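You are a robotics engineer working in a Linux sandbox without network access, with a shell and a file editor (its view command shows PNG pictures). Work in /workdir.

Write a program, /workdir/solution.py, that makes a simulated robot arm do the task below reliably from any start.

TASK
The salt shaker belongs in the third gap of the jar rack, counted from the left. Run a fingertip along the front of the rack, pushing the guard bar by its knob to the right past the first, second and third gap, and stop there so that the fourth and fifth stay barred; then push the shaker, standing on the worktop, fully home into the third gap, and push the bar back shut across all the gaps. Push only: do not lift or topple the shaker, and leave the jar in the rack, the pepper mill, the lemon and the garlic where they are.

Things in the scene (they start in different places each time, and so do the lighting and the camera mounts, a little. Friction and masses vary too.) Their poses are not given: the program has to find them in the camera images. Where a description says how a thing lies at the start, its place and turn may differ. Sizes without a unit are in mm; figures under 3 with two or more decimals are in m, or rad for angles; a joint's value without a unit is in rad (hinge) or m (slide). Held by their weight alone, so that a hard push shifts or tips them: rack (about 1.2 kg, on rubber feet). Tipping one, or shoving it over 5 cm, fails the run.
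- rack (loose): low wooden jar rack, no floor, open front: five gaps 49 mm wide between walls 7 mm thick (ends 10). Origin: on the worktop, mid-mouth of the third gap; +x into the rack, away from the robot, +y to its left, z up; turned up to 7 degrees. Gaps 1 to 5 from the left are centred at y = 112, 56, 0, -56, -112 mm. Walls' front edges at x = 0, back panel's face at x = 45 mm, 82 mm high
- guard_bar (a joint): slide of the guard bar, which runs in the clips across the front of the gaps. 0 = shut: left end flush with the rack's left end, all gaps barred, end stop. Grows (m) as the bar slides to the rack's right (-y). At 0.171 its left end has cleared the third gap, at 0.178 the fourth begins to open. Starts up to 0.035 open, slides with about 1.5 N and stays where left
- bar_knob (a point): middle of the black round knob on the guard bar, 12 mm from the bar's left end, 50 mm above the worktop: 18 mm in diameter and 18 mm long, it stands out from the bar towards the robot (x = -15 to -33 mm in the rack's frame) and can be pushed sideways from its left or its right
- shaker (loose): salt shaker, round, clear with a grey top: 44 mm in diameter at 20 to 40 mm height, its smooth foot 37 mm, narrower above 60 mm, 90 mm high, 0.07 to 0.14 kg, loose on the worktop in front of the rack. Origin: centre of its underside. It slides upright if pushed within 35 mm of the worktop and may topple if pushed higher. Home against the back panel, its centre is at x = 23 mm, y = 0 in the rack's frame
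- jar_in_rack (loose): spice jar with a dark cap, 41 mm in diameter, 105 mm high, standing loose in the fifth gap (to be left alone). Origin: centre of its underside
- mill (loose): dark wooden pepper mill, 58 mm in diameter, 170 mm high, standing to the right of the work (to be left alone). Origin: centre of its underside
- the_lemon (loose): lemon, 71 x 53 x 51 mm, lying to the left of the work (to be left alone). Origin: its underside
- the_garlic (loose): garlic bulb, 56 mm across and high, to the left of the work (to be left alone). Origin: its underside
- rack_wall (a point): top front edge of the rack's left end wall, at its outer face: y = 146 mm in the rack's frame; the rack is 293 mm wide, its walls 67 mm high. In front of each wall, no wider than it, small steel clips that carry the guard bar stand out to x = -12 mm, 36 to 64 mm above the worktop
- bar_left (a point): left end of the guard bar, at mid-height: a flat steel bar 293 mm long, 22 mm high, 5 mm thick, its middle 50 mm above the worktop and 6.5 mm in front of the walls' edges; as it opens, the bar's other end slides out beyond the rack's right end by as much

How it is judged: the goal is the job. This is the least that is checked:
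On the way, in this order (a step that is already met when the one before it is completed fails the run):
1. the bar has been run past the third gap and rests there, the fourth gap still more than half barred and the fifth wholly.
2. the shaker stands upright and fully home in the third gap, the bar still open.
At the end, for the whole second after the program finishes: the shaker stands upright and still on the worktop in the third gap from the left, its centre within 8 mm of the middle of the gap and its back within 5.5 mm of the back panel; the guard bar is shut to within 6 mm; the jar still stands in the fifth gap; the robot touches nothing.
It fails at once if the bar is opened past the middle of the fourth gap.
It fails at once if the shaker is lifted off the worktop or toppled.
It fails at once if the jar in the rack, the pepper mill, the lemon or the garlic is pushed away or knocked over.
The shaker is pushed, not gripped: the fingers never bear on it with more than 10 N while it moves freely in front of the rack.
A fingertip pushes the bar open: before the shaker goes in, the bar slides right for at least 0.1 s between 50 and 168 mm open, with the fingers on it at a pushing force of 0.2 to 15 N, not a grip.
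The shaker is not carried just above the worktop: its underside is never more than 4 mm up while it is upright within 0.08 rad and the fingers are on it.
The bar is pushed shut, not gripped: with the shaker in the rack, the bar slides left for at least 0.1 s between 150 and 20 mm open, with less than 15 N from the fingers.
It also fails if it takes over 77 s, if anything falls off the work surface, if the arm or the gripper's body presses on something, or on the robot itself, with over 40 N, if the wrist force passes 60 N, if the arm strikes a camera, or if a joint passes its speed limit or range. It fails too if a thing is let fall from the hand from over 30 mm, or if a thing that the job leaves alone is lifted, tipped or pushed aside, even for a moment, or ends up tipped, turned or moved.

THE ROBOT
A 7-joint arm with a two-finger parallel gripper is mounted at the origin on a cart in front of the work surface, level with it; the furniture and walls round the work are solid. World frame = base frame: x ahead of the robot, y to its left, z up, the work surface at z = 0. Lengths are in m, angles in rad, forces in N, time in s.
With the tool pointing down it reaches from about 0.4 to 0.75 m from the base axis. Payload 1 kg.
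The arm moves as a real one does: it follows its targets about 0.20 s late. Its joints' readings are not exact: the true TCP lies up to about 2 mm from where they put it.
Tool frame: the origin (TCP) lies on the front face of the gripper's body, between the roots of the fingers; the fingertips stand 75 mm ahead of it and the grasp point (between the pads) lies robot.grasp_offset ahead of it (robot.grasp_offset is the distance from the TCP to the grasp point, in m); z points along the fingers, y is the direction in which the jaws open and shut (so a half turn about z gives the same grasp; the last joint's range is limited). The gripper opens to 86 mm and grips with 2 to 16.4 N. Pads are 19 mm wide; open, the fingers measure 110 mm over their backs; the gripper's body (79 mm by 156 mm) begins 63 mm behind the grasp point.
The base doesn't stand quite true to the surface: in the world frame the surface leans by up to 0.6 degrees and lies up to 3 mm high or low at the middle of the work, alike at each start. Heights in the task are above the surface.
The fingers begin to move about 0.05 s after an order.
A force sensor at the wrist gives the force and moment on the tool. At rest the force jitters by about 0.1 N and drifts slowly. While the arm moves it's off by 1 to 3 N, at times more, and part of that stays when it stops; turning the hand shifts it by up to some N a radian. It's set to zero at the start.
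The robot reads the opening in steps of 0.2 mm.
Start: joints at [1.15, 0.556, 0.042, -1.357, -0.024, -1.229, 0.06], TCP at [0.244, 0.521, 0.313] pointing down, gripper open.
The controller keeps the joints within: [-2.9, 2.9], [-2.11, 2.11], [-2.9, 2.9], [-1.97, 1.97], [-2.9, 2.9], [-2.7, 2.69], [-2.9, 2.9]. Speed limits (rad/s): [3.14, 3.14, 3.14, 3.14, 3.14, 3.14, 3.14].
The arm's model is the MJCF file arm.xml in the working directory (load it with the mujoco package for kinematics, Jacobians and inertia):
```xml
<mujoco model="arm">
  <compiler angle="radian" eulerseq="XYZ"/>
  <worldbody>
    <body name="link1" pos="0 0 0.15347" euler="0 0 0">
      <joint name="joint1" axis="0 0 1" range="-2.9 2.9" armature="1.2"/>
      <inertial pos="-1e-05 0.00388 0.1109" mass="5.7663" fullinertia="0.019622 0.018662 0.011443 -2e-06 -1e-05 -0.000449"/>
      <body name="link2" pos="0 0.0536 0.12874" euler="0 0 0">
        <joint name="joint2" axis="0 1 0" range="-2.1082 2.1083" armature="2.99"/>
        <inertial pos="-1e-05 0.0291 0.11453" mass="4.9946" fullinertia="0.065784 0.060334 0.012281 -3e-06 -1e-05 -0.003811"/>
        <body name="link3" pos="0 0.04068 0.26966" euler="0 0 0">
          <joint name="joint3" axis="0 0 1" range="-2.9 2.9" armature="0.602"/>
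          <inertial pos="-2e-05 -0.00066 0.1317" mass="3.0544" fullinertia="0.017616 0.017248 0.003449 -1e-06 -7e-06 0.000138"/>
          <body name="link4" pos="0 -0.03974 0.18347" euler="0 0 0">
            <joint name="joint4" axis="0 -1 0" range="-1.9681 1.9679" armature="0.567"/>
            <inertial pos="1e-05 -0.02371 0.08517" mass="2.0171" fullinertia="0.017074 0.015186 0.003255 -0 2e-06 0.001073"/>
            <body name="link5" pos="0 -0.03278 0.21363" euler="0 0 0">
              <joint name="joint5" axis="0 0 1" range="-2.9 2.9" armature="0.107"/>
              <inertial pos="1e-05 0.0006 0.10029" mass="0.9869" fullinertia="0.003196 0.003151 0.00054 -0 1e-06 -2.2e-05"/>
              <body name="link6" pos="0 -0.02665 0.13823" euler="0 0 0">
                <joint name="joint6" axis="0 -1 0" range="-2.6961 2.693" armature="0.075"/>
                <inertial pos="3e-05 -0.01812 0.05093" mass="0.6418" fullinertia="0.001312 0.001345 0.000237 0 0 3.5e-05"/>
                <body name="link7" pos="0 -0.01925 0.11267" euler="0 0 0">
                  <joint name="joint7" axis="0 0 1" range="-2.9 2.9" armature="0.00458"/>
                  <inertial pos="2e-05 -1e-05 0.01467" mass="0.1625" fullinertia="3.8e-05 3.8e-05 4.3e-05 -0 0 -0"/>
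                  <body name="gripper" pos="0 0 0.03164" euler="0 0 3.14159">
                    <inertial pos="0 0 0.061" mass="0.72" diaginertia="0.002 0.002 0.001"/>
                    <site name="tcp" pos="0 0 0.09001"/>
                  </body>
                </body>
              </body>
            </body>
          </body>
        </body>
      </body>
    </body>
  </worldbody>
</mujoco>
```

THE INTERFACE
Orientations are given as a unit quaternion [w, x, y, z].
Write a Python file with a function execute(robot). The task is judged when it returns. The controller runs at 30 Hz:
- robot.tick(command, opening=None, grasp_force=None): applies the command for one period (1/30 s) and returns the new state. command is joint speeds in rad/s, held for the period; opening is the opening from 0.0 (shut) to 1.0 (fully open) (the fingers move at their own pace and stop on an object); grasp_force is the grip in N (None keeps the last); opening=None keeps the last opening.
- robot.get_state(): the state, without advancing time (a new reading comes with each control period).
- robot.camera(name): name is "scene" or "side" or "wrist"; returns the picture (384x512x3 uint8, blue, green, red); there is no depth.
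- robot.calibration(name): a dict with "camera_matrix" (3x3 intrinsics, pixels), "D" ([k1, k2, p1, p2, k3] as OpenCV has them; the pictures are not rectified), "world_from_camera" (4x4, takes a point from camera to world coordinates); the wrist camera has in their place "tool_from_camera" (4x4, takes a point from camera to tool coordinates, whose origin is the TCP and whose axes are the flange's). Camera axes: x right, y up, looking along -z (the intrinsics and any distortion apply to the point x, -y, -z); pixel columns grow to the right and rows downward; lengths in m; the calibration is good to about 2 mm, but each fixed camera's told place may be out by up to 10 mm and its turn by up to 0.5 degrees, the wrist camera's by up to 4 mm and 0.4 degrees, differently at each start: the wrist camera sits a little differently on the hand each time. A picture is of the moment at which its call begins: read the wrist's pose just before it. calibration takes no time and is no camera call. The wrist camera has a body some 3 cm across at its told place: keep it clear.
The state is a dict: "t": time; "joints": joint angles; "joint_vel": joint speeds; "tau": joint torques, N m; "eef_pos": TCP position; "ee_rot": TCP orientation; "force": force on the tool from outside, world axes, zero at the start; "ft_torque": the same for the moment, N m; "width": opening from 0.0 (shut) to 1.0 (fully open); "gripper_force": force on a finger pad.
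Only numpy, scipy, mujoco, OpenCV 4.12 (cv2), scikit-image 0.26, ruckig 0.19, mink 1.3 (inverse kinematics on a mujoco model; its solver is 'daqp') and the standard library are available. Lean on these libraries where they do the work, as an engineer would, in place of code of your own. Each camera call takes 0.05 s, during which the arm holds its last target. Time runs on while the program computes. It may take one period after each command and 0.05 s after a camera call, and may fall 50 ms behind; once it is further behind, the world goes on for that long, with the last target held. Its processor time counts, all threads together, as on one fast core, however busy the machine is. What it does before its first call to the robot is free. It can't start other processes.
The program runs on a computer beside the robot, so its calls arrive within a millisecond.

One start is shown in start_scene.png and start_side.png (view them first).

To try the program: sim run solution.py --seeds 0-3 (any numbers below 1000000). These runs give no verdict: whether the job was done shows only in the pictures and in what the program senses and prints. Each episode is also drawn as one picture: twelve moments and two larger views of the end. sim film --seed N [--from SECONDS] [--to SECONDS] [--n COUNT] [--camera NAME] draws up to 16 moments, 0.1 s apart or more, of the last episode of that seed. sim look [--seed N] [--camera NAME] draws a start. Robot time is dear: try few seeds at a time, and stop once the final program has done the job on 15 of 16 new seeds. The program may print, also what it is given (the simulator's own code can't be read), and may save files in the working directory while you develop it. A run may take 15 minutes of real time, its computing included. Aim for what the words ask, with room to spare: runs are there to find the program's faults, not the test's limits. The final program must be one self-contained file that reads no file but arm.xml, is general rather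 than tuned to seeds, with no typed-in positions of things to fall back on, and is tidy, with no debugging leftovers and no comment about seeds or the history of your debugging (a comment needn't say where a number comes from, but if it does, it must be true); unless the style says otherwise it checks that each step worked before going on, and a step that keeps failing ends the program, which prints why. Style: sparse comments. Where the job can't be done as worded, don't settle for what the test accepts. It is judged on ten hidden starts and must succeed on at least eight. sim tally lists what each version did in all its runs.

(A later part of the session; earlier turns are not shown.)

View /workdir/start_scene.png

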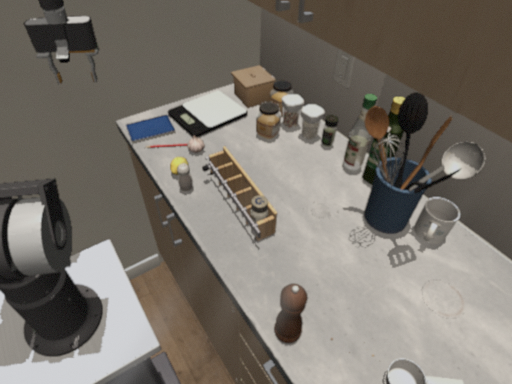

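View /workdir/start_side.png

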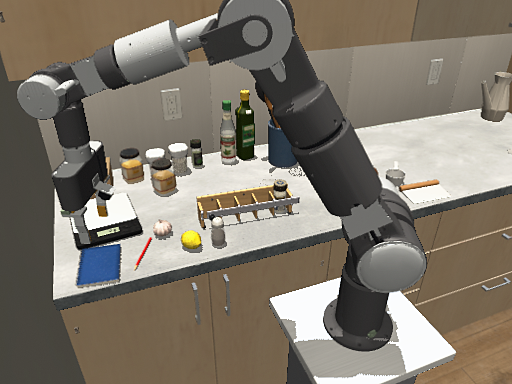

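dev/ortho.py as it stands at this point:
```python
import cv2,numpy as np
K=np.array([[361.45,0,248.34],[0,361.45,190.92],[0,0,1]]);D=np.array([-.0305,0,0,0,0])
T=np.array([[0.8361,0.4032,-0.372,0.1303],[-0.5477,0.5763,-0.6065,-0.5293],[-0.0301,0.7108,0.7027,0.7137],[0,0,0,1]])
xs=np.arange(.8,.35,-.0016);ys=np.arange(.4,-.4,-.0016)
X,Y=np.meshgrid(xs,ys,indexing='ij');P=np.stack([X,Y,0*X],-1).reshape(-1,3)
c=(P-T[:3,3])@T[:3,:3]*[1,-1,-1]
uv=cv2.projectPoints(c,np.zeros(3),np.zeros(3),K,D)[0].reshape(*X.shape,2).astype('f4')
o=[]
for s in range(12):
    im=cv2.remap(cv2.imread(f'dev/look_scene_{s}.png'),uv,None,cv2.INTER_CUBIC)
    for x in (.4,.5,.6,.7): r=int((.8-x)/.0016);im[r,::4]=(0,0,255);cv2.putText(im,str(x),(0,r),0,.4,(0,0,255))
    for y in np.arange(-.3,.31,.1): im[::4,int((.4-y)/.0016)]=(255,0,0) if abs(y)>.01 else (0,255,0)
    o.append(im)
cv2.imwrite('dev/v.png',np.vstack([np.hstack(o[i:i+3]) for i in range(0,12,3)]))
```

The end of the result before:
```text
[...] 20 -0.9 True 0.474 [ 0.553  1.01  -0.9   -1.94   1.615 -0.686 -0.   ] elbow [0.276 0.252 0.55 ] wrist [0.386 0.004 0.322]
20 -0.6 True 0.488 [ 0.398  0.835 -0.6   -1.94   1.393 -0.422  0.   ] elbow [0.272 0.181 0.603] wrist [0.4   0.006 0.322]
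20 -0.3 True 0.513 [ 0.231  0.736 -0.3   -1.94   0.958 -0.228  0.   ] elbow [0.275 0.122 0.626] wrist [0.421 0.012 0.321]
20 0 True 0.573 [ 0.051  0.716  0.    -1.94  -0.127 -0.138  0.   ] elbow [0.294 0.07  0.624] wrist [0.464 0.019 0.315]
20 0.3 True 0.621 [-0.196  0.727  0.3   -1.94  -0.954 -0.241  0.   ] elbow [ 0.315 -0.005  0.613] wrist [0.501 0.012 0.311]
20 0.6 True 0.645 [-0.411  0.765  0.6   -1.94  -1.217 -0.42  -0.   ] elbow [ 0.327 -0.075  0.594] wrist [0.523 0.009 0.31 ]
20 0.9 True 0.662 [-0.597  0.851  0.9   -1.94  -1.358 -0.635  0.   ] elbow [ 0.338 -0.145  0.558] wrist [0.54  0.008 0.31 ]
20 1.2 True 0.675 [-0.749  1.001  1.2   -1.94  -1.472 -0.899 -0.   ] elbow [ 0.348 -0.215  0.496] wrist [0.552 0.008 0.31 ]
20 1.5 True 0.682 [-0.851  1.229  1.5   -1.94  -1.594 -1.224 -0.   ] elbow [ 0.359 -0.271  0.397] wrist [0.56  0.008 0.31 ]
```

```bash
cd /workdir; cat > dev/armlib.py <<'E'
import cv2
import mink
import mujoco
import numpy as np
import ruckig
from scipy.ndimage import map_coordinates
from scipy.optimize import least_squares
from scipy.spatial.transform import Rotation

DT = 1 / 30
FINGER = 0.075
ELBOW_OUT = -1.15


class Failure(Exception):
    pass


def transform(position, rotation):
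    T = np.eye(4)
    T[:3, :3], T[:3, 3] = rotation.as_matrix(), position
    return T


def tool_frame(pose):
    """pose: fingertip x, y, z; heading of the camera side; outward lean of the fingers."""
    rot = Rotation.from_euler("xzy", [np.pi, pose[3], -pose[4]])
    return transform(pose[:3] - rot.apply([0, 0, FINGER]), rot)


class Arm:
    def __init__(self, robot):
        model = mujoco.MjModel.from_xml_path("arm.xml")
        self.config = mink.Configuration(model)
        self.task = mink.FrameTask("tcp", "site", position_cost=1.0, orientation_cost=0.3)
        self.posture = mink.PostureTask(model, cost=[0, 0, 0.02, 0, 0, 0, 0])
        self.posture.set_target(np.array([0, 0, ELBOW_OUT, 0, 0, 0, 0]))
        self.limits = [mink.ConfigurationLimit(model, min_distance_from_limits=0.02)]
        self.robot = robot
        self.state = robot.get_state()
        self.q = np.array(self.state["joints"])
        self.pose = None
        self.opening = 1.0

    def solve(self, pose, q, steps=3):
        self.config.update(q)
        self.task.set_target(mink.SE3.from_matrix(tool_frame(pose)))
        for _ in range(steps):
            v = mink.solve_ik(self.config, [self.task, self.posture], 1.0, "daqp", damping=1e-5, limits=self.limits)
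            self.config.integrate_inplace(v, min(1.0, 0.2 / (np.abs(v).max() + 1e-9)))
        return self.config.q, np.linalg.norm(self.task.compute_error(self.config))

    def tick(self, q=None):
        q = self.q if q is None else q
        self.state = self.robot.tick((q - self.q) / DT, opening=self.opening)
        self.q = q

    def wait(self, seconds):
        for _ in range(round(seconds / DT)):
            self.tick()

    def tool(self):
        return transform(self.state["eef_pos"], Rotation.from_quat(np.roll(self.state["ee_rot"], -1)))

    @staticmethod
    def profile(speed, accel):
        inp, traj = ruckig.InputParameter(1), ruckig.Trajectory(1)
        inp.current_position, inp.target_position = [0.0], [1.0]
        inp.max_velocity, inp.max_acceleration, inp.max_jerk = [speed], [accel], [8 * accel]
        ruckig.Ruckig(1).calculate(inp, traj)
        return [traj.at_time(min(t, traj.duration))[0][0] for t in np.arange(DT, traj.duration + DT, DT)]

    def swing(self, pose):
        self.pose = np.array(pose, float)
        start = self.q
        goal, _ = self.solve(self.pose, start, 40)
        span = np.abs(goal - start).max()
        for s in self.profile(1.0 / span, 2.0 / span):
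            self.tick(start + s * (goal - start))

    def move(self, pose, speed=0.2):
        start, delta = self.pose, np.array(pose) - self.pose
        length, turn = max(np.linalg.norm(delta[:3]), 1e-4), max(np.linalg.norm(delta[3:]), 1e-4)
        for s in self.profile(min(speed / length, 1.3 / turn), min(0.5 / length, 3.0 / turn)):
            self.pose = start + s * delta
            q, err = self.solve(self.pose, self.q)
            if err > 0.003: raise Failure(f"reach {self.pose}")
            self.tick(q)
E
cat dev/armlib.py > dev/p1.py; cat >> dev/p1.py <<'E'
import pickle
def execute(robot):
    np.set_printoptions(precision=4,suppress=True,linewidth=200)
    a=Arm(robot); cal={n:robot.calibration(n) for n in ("scene","side","wrist")}
    out=[]
    def snap():
        T=a.tool(); out.append(dict(T=T,**{n:robot.camera(n) for n in ("wrist","scene","side")}))
    snap()
    P=[[.45,0,.25,0,.35],[.48,0,.15,0,0],[.47,0,.15,1.5,0],[.47,0,.15,-1.5,0],[.45,0,.17,0,.25]]
    for i,p in enumerate(P):
        a.swing(p) if i==0 else a.move(p)
        for k in range(4):
            a.wait(.2); print('  ',(a.state['eef_pos']-tool_frame(a.pose)[:3,3])*1e3,end='')
        print('\n',a.state['t'],a.q,a.state['joints']-a.q,a.state['force']); snap()
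    tag=int(abs(cal['scene']['world_from_camera'][0,3])*1e6); print('tag',tag)
    pickle.dump((cal,out),open(f'dev/d1_{tag}.pkl','wb'))
E
sim run dev/p1.py --seeds 5-6
```

```text
seed 5: ran (15.43 s)
  peaks (forces smoothed over 0.04 s; joint_speed as a share of its limit): {'wrist_N': 1.36, 'joint_speed': 0.45}
  printed:
       [0.9957 2.2189 1.5912]   [0.2507 0.2232 0.7492]   [-0.0271 -0.4567  0.4973]   [-0.126  -0.7184  0.4384]
     2.7833 [ 0.8346  0.6056 -1.15   -1.7892  0.8279 -0.8578 -0.6319] [ 0.0001 -0.0001 -0.0012  0.0004 -0.002  -0.0001  0.    ] [ 0.6647 -0.6948  0.3825]
       [-0.6597 -0.6339  0.2116]   [-0.2761 -0.497   0.766 ]   [-0.2055 -0.6013  0.682 ]   [-0.1791 -0.7041  0.6109]
     4.8 [ 0.5933  1.0267 -1.15   -1.5228  0.9712 -1.2406 -0.7075] [ 0.0001 -0.0002 -0.0013  0.0002 -0.0019  0.     -0.0001] [ 2.187  -0.6868 -0.1812]
       [ 1.1794 -1.7029 -0.81  ]   [ 0.3039 -0.8865  0.2475]   [-0.0201 -0.6343  0.5366]   [-0.1308 -0.664   0.5933]
     7.4833 [ 0.606   1.0135 -1.15   -1.5533  0.9665 -1.2267 -2.217 ] [ 0.0001 -0.     -0.0014  0.0004 -0.0018 -0.0002  0.0001] [-0.6009 -0.5475 -0.0313]
       [-0.1712 -0.7166  0.6007]   [-0.1728 -0.7195  0.5965]   [-0.1701 -0.7206  0.6007]   [-0.1703 -0.717   0.6037]
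     11.3 [ 0.606   1.0135 -1.15   -1.5533  0.9665 -1.2267  0.783 ] [ 0.0001 -0.0001 -0.0014  0.0003 -0.002   0.     -0.0001] [ 2.2671 -3.4213  0.2947]
       [-0.7606 -1.5091  1.082 ]   [-0.4339 -1.2975  1.0281]   [-0.2779 -1.1845  1.0554]   [-0.2275 -1.1228  1.0465]
     13.9833 [ 0.7274  0.8312 -1.15   -1.805   1.0646 -0.9275 -0.8461] [-0.     -0.0009 -0.0024  0.0003 -0.0022 -0.0001  0.0001] [ 1.2545 -0.7636 -0.0281]
    tag 139113
seed 6: ran (15.43 s)
  peaks (forces smoothed over 0.04 s; joint_speed as a share of its limit): {'wrist_N': 1.36, 'joint_speed': 0.45}
  printed:
       [0.9932 2.2249 1.5883]   [0.2468 0.2331 0.7437]   [-0.0323 -0.4486  0.493 ]   [-0.1278 -0.7129  0.44  ]
     2.7833 [ 0.8346  0.6056 -1.15   -1.7892  0.8279 -0.8578 -0.6319] [ 0.0001 -0.0001 -0.0012  0.0004 -0.002  -0.0002  0.    ] [ 2.0636 -2.8795  1.3331]
       [-0.6631 -0.6269  0.2081]   [-0.2844 -0.4892  0.7611]   [-0.2045 -0.5907  0.6805]   [-0.1834 -0.6985  0.607 ]
     4.8 [ 0.5933  1.0267 -1.15   -1.5228  0.9712 -1.2406 -0.7075] [ 0.0001 -0.0002 -0.0013  0.0002 -0.0019  0.     -0.0001] [ 1.8725 -2.9581  0.1314]
       [ 1.1809 -1.6942 -0.8147]   [ 0.3015 -0.8796  0.2492]   [-0.0195 -0.6266  0.5415]   [-0.1342 -0.6496  0.5871]
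     7.4833 [ 0.606   1.0135 -1.15   -1.5533  0.9665 -1.2267 -2.217 ] [ 0.0001 -0.     -0.0014  0.0004 -0.0018 -0.0002  0.0001] [-1.2371 -0.0025  0.1657]
       [-0.1773 -0.7165  0.5999]   [-0.1781 -0.7158  0.598 ]   [-0.1774 -0.713   0.5959]   [-0.1709 -0.707   0.599 ]
     11.3 [ 0.606   1.0135 -1.15   -1.5533  0.9665 -1.2267  0.783 ] [ 0.0001 -0.0001 -0.0014  0.0003 -0.002  -0.     -0.0001] [-1.3136 -5.922   0.0935]
       [-0.7671 -1.5055  1.0805]   [-0.4369 -1.2999  1.0269]   [-0.2798 -1.1795  1.0525]   [-0.2313 -1.1223  1.048 ]
     13.9833 [ 0.7274  0.8312 -1.15   -1.805   1.0646 -0.9275 -0.8461] [-0.     -0.001  -0.0024  0.0002 -0.0022 -0.0001  0.0001] [ 1.9223 -2.8119  0.8005]
    tag 149071
seed 5 drawn, picture: /workdir/pics/film_3_5.png
seed 6 drawn, picture: /workdir/pics/film_3_6.png
2 run
```

```bash
cd /workdir; python3 -c "
import cv2,numpy as np,pickle
r=[]
for t in (139113,149071):
    c,o=pickle.load(open(f'dev/d1_{t}.pkl','rb'))
    r+= [x['wrist'] for x in o[1:]]+[o[2]['scene'] if t==139113 else o[3]['side']]
cv2.imwrite('dev/v.png',np.vstack([np.hstack(r[i:i+3]) for i in range(0,12,3)]))"
```

View /workdir/dev/v.png

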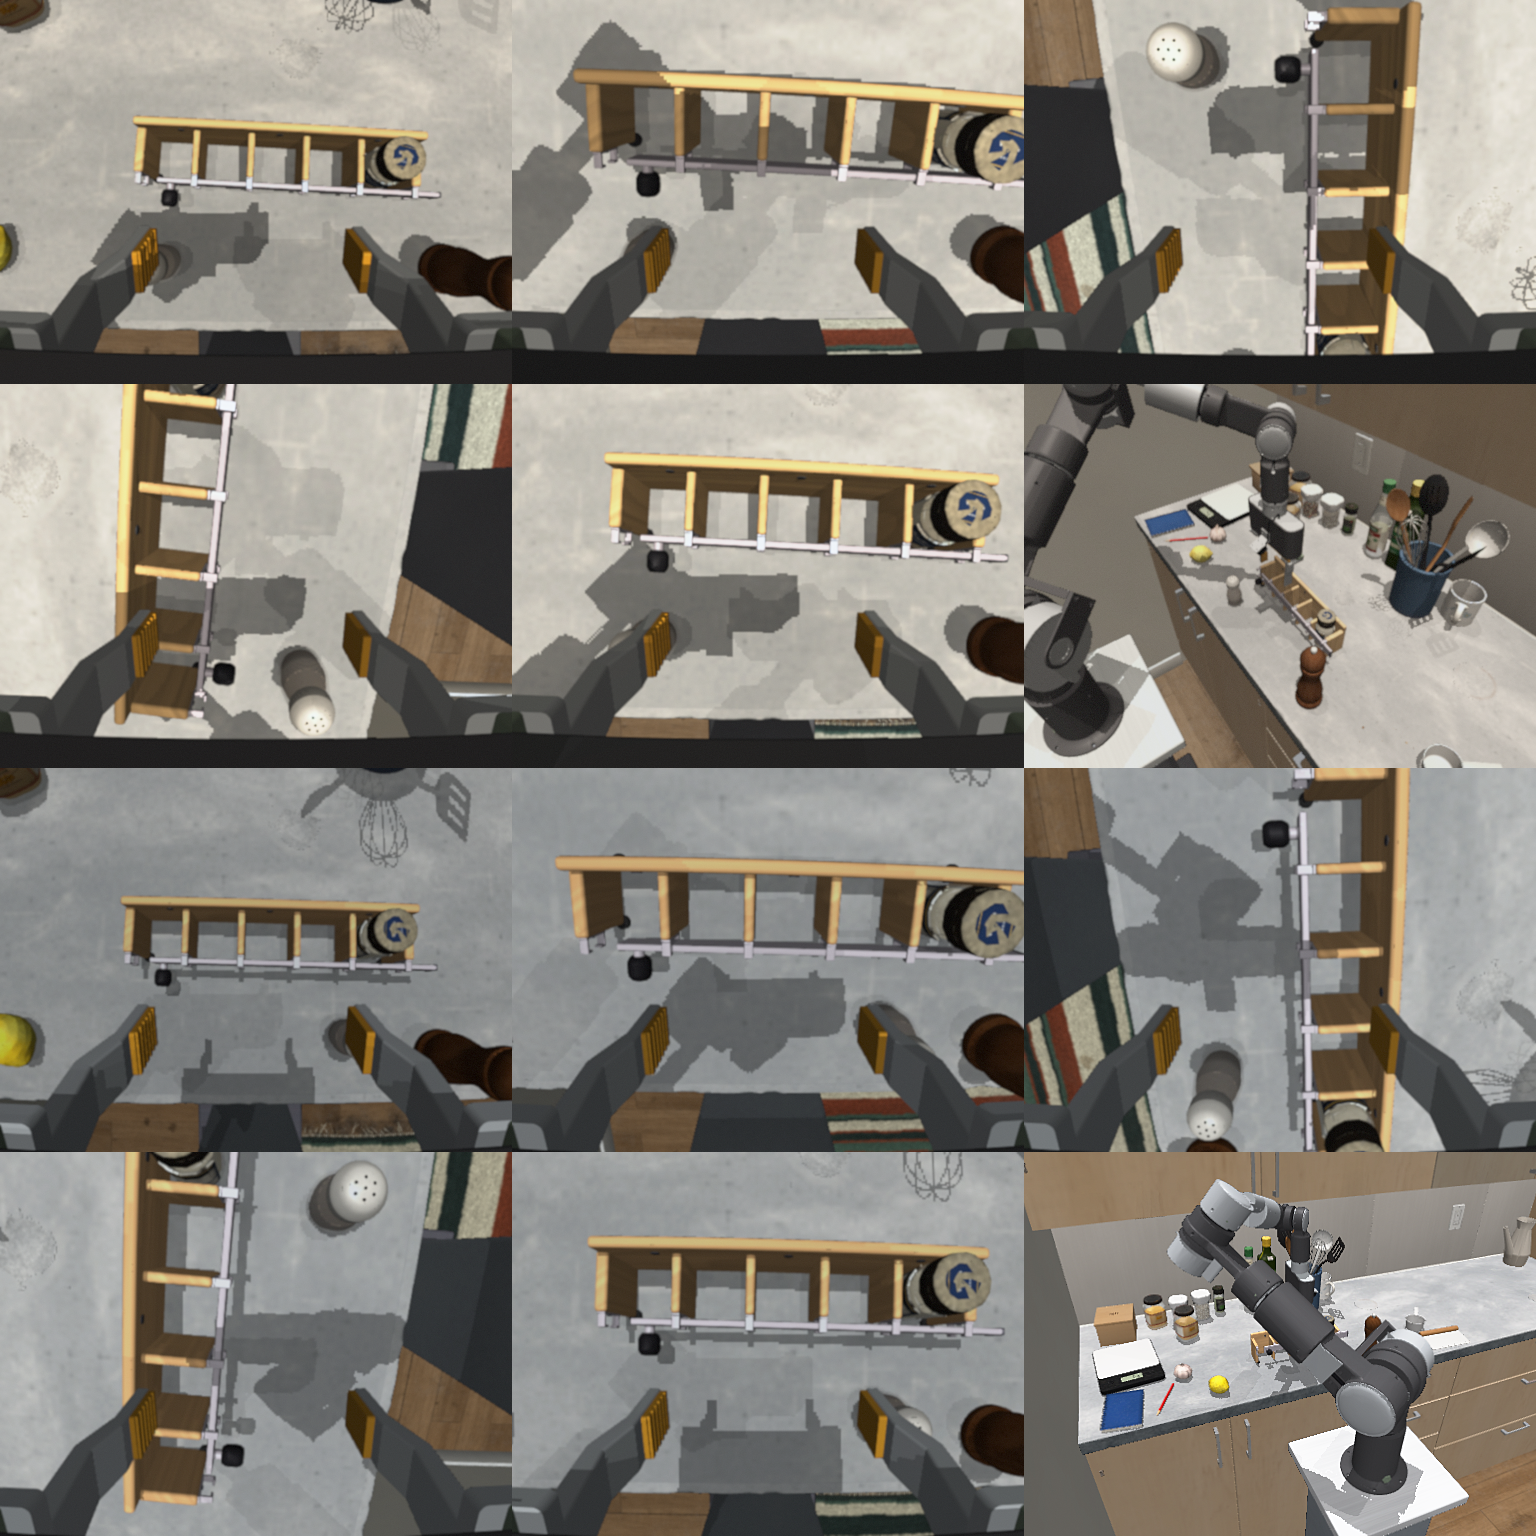

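```bash
cd /workdir; python3 -c "
import cv2,numpy as np,pickle
c,o=pickle.load(open('dev/d1_139113.pkl','rb'));c2,o2=pickle.load(open('dev/d1_149071.pkl','rb'))
print(c['wrist'],c2['wrist'])
f=lambda i,x,y,w:cv2.resize(i[y:y+w,x:x+w],(500,500),interpolation=cv2.INTER_CUBIC)
r=[f(o[3]['wrist'],110,5,110),f(o[4]['wrist'],250,250,110),f(o[2]['wrist'],50,60,150),f(o2[2]['wrist'],40,70,150),f(o[3]['wrist'],240,0,170),f(o[2]['wrist'],330,200,180),f(o[2]['scene'],190,80,130),f(o[4]['scene'],190,80,130),f(o2[1]['scene'],170,50,130)]
cv2.imwrite('dev/v.png',np.vstack([np.hstack(r[i:i+3]) for i in range(0,9,3)]))"
```

View /workdir/dev/v.png

```text
{'camera_matrix': array([[344.05738999,   0.        , 248.21854768],
       [  0.        , 344.05738999, 190.68998246],
       [  0.        ,   0.        ,   1.        ]]), 'D': array([-0.06561051,  0.        ,  0.        ,  0.        ,  0.        ]), 'tool_from_camera': array([[-1.32594784e-03,  9.66189167e-01,  2.57830828e-01,
         6.75316399e-02],
       [ 9.99998935e-01,  1.43835261e-03, -2.47349356e-04,
         3.54328258e-04],
       [-6.09837915e-04,  2.57830226e-01, -9.66190045e-01,
        -6.98832791e-02],
       [ 0.00000000e+00,  0.00000000e+00,  0.00000000e+00,
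         1.00000000e+00]])} {'camera_matrix': array([[344.05738999,   0.        , 248.21854768],
       [  0.        , 344.05738999, 190.68998246],
       [  0.        ,   0.        ,   1.        ]]), 'D': array([-0.06561051,  0.        ,  0.        ,  0.        ,  0.        ]), 'tool_from_camera': array([[-1.32594784e-03,  9.66189167e-01,  2.57830828e-01,
         6.75306467e-02],
       [ 9.99998935e-01,  1.43835261e-03, -2.47349356e-04,
         3.54136505e-04],
       [-6.09837915e-04,  2.57830226e-01, -9.66190045e-01,
        -6.98837371e-02],
       [ 0.00000000e+00,  0.00000000e+00,  0.00000000e+00,
         1.00000000e+00]])}
```

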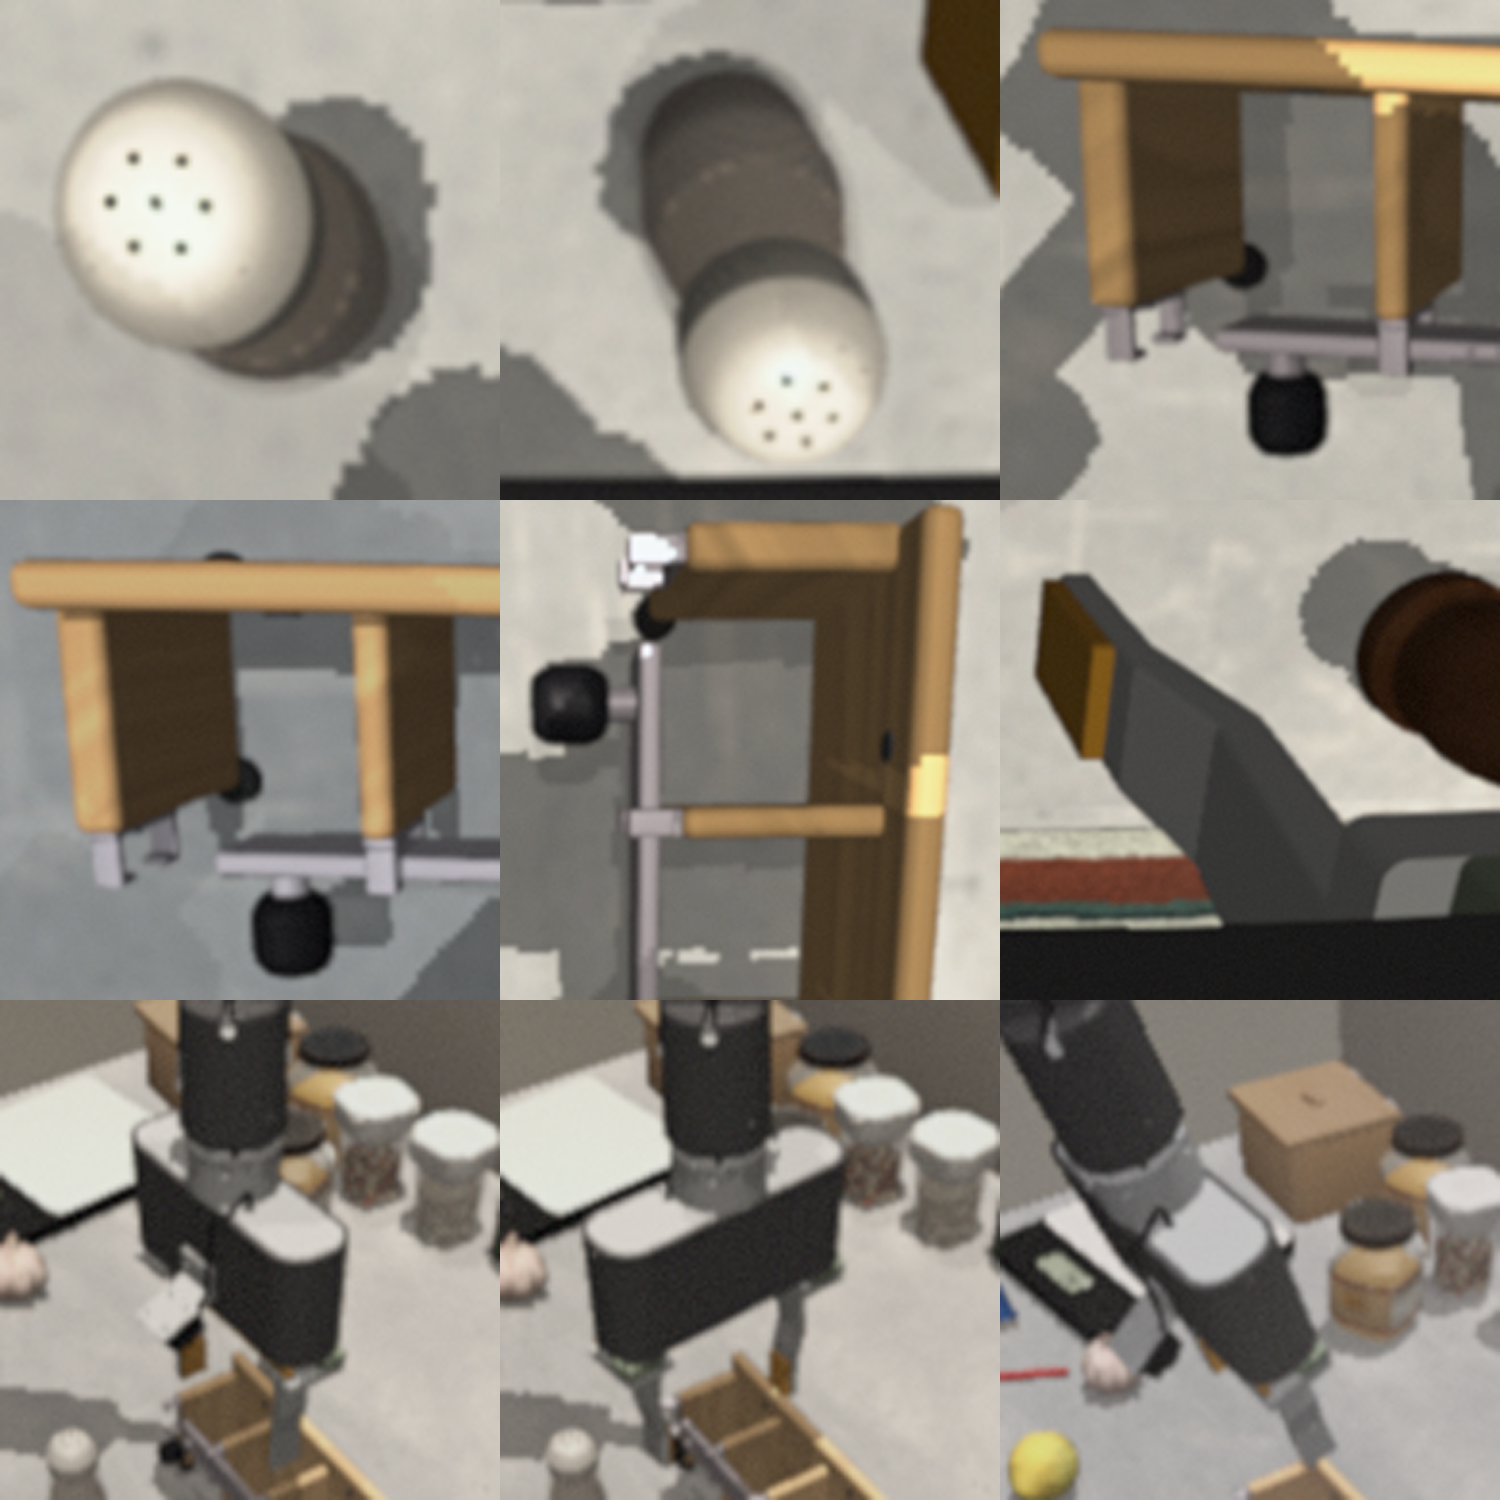

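```bash
cd /workdir; cat > dev/vis.py <<'E'

WALLS_Y = np.array([0.1415, 0.084, 0.028, -0.028, -0.084, -0.1415])
WALLS_THICK = np.array([0.010, 0.007, 0.007, 0.007, 0.007, 0.010])
WALL_TOP = 0.067
KNOB_X, KNOB_Y_SHUT, KNOB_Z, KNOB_R = -0.024, 0.1345, 0.050, 0.009
SHAKER_R, SHAKER_TOP, HOME_X = 0.022, 0.090, 0.023
HOLE_RING = 0.0065


def apply(T, points):
    return np.asarray(points) @ T[:3, :3].T + T[:3, 3]


class View:
    """A wrist picture and the tool pose it was taken from."""

    def __init__(self, image, tool):
        image = image.astype(np.float32)
        self.grey = image.mean(axis=2)
        self.wood = image[..., 2] - image[..., 0]
        self.tool = tool


class Vision:
    def __init__(self, calibration):
        self.K = np.array(calibration["camera_matrix"])
        self.D = np.array(calibration["D"])
        self.mount = np.array(calibration["tool_from_camera"]) @ np.diag([1.0, -1, -1, 1])
        self.rack = np.eye(4)

    def camera_from_rack(self, view):
        return np.linalg.inv(view.tool @ self.mount) @ self.rack

    def ray(self, view, points):
        p = apply(self.camera_from_rack(view), points)
        return p[..., :2] / p[..., 2:]

    def plan_view(self, view, channel, x_range, y_range, z, step):
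        """Resample the picture on a level plane of the rack frame: rows along x, columns along y."""
        xs, ys = (np.arange(lo, hi + step / 2, step) for lo, hi in (x_range, y_range))
        grid = np.array([[0, step, xs[0]], [step, 0, ys[0]], [0, 0, z], [0, 0, 1]])
        H = self.camera_from_rack(view)[:3] @ grid
        u, v = cv2.initUndistortRectifyMap(self.K, self.D, np.linalg.inv(H), np.eye(3), (len(ys), len(xs)), cv2.CV_32FC1)
        seen = (u >= 0) & (v >= 0) & (u < channel.shape[1] - 1) & (v < channel.shape[0] - 1)
        return cv2.remap(channel, u, v, cv2.INTER_CUBIC, borderMode=cv2.BORDER_REPLICATE), xs, ys, seen

    def find_rack(self, view):
        """Rough rack pose, from matching the comb of wall tops in an overview."""
        self.rack, step, best = np.eye(4), 0.0015, (0, None)
        cx, cy = np.meshgrid(np.arange(-0.012, 0.075, step), np.arange(-0.165, 0.165, step), indexing="ij")
        walls = (np.abs(cy[..., None] - WALLS_Y) < WALLS_THICK / 2).any(axis=2) & (cx > 0) & (cx < 0.05)
        back = (np.abs(cx - 0.053) < 0.005) & (np.abs(cy) < 0.152)
        comb = cv2.GaussianBlur((walls | back).astype(np.float32), (0, 0), 1.0)
        for yaw in np.radians(np.arange(-12, 12.1, 1.0)):
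            self.rack = transform([0, 0, 0], Rotation.from_euler("z", yaw))
            plan, xs, ys, _ = self.plan_view(view, view.wood, (0.36, 0.72), (-0.36, 0.36), WALL_TOP, step)
            _, score, _, (j, i) = cv2.minMaxLoc(cv2.matchTemplate(plan, comb, cv2.TM_CCOEFF_NORMED))
            if score > best[0]:
                best = score, self.rack @ transform([xs[i] - cx[0, 0], ys[j] - cy[0, 0], 0], Rotation.identity())
        self.rack = best[1]
        return best[0]

    def wall_tips(self, view):
        """The top front ends of the visible walls, as (known, seen) points in the rack frame."""
        step, found = 0.0002, []
        for y, thick in zip(WALLS_Y, WALLS_THICK):
            plan, xs, ys, seen = self.plan_view(view, view.wood, (-0.017, 0.023), (y - 0.018, y + 0.018), WALL_TOP, step)
            if not seen.all():
                continue
            # The product of the three edge strengths peaks only where both sides and the end agree.
            plan = cv2.GaussianBlur(plan, (0, 0), 0.0007 / step)
            along, across = np.gradient(plan, step * 1000)
            half, length = round(thick / 2 / step), round(0.005 / step)
            across = np.roll(cv2.blur(across, (1, 2 * length + 1)), -length - 5, axis=0)
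            edges = [np.roll(across, half, axis=1), -np.roll(across, -half, axis=1), cv2.blur(along, (half | 1, 1))]
            score = np.cbrt(np.prod(np.maximum(edges, 0), axis=0))
            score[xs > 0.011] = 0
            score[:, np.abs(ys - y) > 0.011] = 0
            _, strength, _, (j, i) = cv2.minMaxLoc(score)
            if strength > 7:
                found.append(([0, y, WALL_TOP], [xs[i], ys[j], WALL_TOP], strength))
        return found

    def knob(self, view):
        step = 0.0003
        plan, xs, ys, seen = self.plan_view(view, view.grey, (KNOB_X - 0.02, KNOB_X + 0.02), (-0.085, 0.165), KNOB_Z, step)
        found = []
        dark = (plan < 40).astype(np.uint8)
        dark = cv2.morphologyEx(dark, cv2.MORPH_OPEN, cv2.getStructuringElement(cv2.MORPH_ELLIPSE, (31, 31)))
        _, labels, stats, centres = cv2.connectedComponentsWithStats(dark)
        for k in range(1, len(stats)):
            found.append(np.r_[xs[0] + centres[k][1] * step, ys[0] + centres[k][0] * step, stats[k, 2:4] * step, np.median(plan[labels == k])/1e3]*1e3)
        return found

    def shaker(self, view, x_range, y_range):
        """Middle of the shaker's cap, from its ring of six holes round a seventh."""
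        step = 0.0004
        plan, xs, ys, seen = self.plan_view(view, view.grey, x_range, y_range, SHAKER_TOP, step)
        plan = cv2.GaussianBlur(plan, (0, 0), 1.0)
        around = cv2.morphologyEx(plan, cv2.MORPH_CLOSE, np.ones((9, 9), np.uint8))
        depth = (around - plan) / (around + 30)
        peaks = (depth == cv2.dilate(depth, np.ones((9, 9), np.uint8))) & (depth > 0.06) & (around > 70) & seen
        holes = np.argwhere(peaks) * step + [xs[0], ys[0]]
        out=[]
        for centre in holes:
            offsets = (holes - centre) @ [1, 1j]
            ring = offsets[np.abs(np.abs(offsets) - HOLE_RING) < 0.0016]
            if len(ring) == 6 and abs(np.mean((ring / np.abs(ring)) ** 6)) > 0.7 and abs(ring.mean()) < 0.0015:
                out.append((centre, ring.mean()*1e3, np.abs(ring).mean(), abs(np.mean((ring / np.abs(ring)) ** 6)),depth[peaks][np.abs(offsets)<.008].min()))
        return out, len(holes)
E
cat dev/armlib.py dev/vis.py > dev/t1.py; cat >> dev/t1.py <<'E'
import pickle,time
np.set_printoptions(precision=4,suppress=True,linewidth=200)
for t in (139113,149071):
    c,o=pickle.load(open(f'dev/d1_{t}.pkl','rb'))
    V=Vision(c['wrist']); vs=[View(x['wrist'],x['T']) for x in o[1:]]
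    t0=time.time();print(V.find_rack(vs[0]),V.rack[:3,3],np.degrees(V.rack[1,0]),time.time()-t0)
    for v in vs:
        print([ (round(a[1]*1e3),*np.round((np.array(b)-a)[:2]*1e3,1).tolist(),round(s)) for a,b,s in V.wall_tips(v)])
        print('   ',V.knob(v)); print('   ',V.shaker(v,(-.16,-.02),(-.18,.18)))
E
python3 dev/t1.py
for s in $(seq 12 35); do p=$(sim look --seed $s --camera scene | awk '{print $2}'); cp $p dev/look_scene_$s.png; done
sed -i 's/range(12):/range(12,36):/; s/range(0,12,3)/range(0,24,3)/; s/xs=np.arange(.8,.35/xs=np.arange(.68,.3/; s/(.8-x)/(.68-x)/; s/(.4,.5,.6,.7)/(.4,.5,.6)/' dev/ortho.py; python3 dev/ortho.py
```

View /workdir/dev/v.png

```text
0.859110951423645 [ 0.5061 -0.031   0.    ] -2.9986294095020343 0.11483883857727051
[(142, 1.2, 0.0, 29), (84, 1.2, 0.0, 31), (28, 1.0, 0.4, 35), (-28, 0.8, 0.4, 30), (-84, 0.8, -0.2, 32), (-142, 0.4, -0.2, 26)]
    []
    ([], 44)
[(142, 0.8, -0.4, 23), (84, 0.6, 0.2, 23), (28, 0.6, 0.6, 24), (-28, 0.2, 0.8, 38), (-84, -0.2, 0.6, 37)]
    [array([-24.9894, 111.4509,  16.2   ,  17.4   ,  19.9992])]
    ([], 54)
[(84, -1.2, 4.8, 30), (28, -1.4, 4.8, 33), (-28, -1.4, 5.0, 33), (-84, -1.6, 4.4, 35)]
    []
    ([(array([-0.0944,  0.1248]), np.complex128(0.1333333333333302-0.1333333333333279j), np.float64(0.006020081812332959), np.float64(0.9856876610814652), np.float32(0.30600113))], 82)
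[(142, -3.6, -2.6, 19), (84, -3.8, -1.8, 22), (28, -4.0, -1.2, 37), (-28, -4.0, -1.2, 44)]
    [array([-28.0496, 109.7886,  18.    ,  16.2   ,  21.4067])]
    ([(array([-0.0972,  0.1196]), np.complex128(0.2666666666666604-0.9333333333333508j), np.float64(0.006050821784900416), np.float64(0.80791721104344), np.float32(0.1956556))], 84)
[(142, 0.4, -0.2, 37), (84, 0.4, 0.2, 38), (28, 0.2, 0.4, 44), (-28, -0.0, 0.4, 37), (-84, -0.2, 0.0, 39), (-142, -0.6, -0.2, 26)]
    []
    ([], 64)
0.8421162366867065 [ 0.4975 -0.0219  0.    ] -1.999593868184039 0.1286182403564453
[(142, -0.4, 1.2, 25), (84, 0.2, 0.6, 25), (28, 0.4, 0.2, 31), (-28, 0.8, -0.0, 24), (-84, 1.2, -0.8, 25), (-142, 1.4, -1.6, 24)]
    [array([-24.504 , 106.0038,  12.    ,  16.2   ,  20.1424])]
    ([], 51)
[(142, -0.6, 2.0, 31), (84, -0.2, 1.4, 32), (28, 0.2, 0.6, 39), (-28, 0.4, -0.0, 31), (-84, 0.6, -1.4, 30)]
    [array([-26.8797, 109.9302,  17.4   ,  18.3   ,  22.1162])]
    ([], 25)
[(84, 2.6, 1.4, 42), (28, 3.0, 0.8, 18), (-28, 3.6, -0.4, 31), (-84, 3.8, -2.2, 27)]
    []
    ([(array([-0.0808, -0.0948]), np.complex128(0.3999999999999976+0.6666666666666718j), np.float64(0.0062609866167507465), np.float64(0.8652222275040092), np.float32(0.2061225))], 112)
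[(142, -0.6, 5.0, 28), (84, -0.4, 4.2, 30), (28, -0.0, 3.4, 18), (-28, 0.4, 2.6, 34), (-84, 0.8, 1.8, 34)]
    [array([-27.4217, 109.7631,  13.5   ,  14.1   ,  22.009 ])]
    ([(array([-0.0836, -0.0896]), np.complex128(0.1333333333333256+0.19999999999999646j), np.float64(0.006152105396615146), np.float64(0.9852045155927514), np.float32(0.34583366))], 108)
[(142, -0.8, 1.6, 31), (84, -0.2, 1.0, 32), (28, 0.2, 0.2, 39), (-28, 0.4, -0.2, 31), (-84, 0.8, -1.2, 29), (-142, 1.0, -2.2, 24)]
    [array([-24.5163, 108.1942,  16.8   ,  16.5   ,  22.107 ])]
    ([], 96)
```

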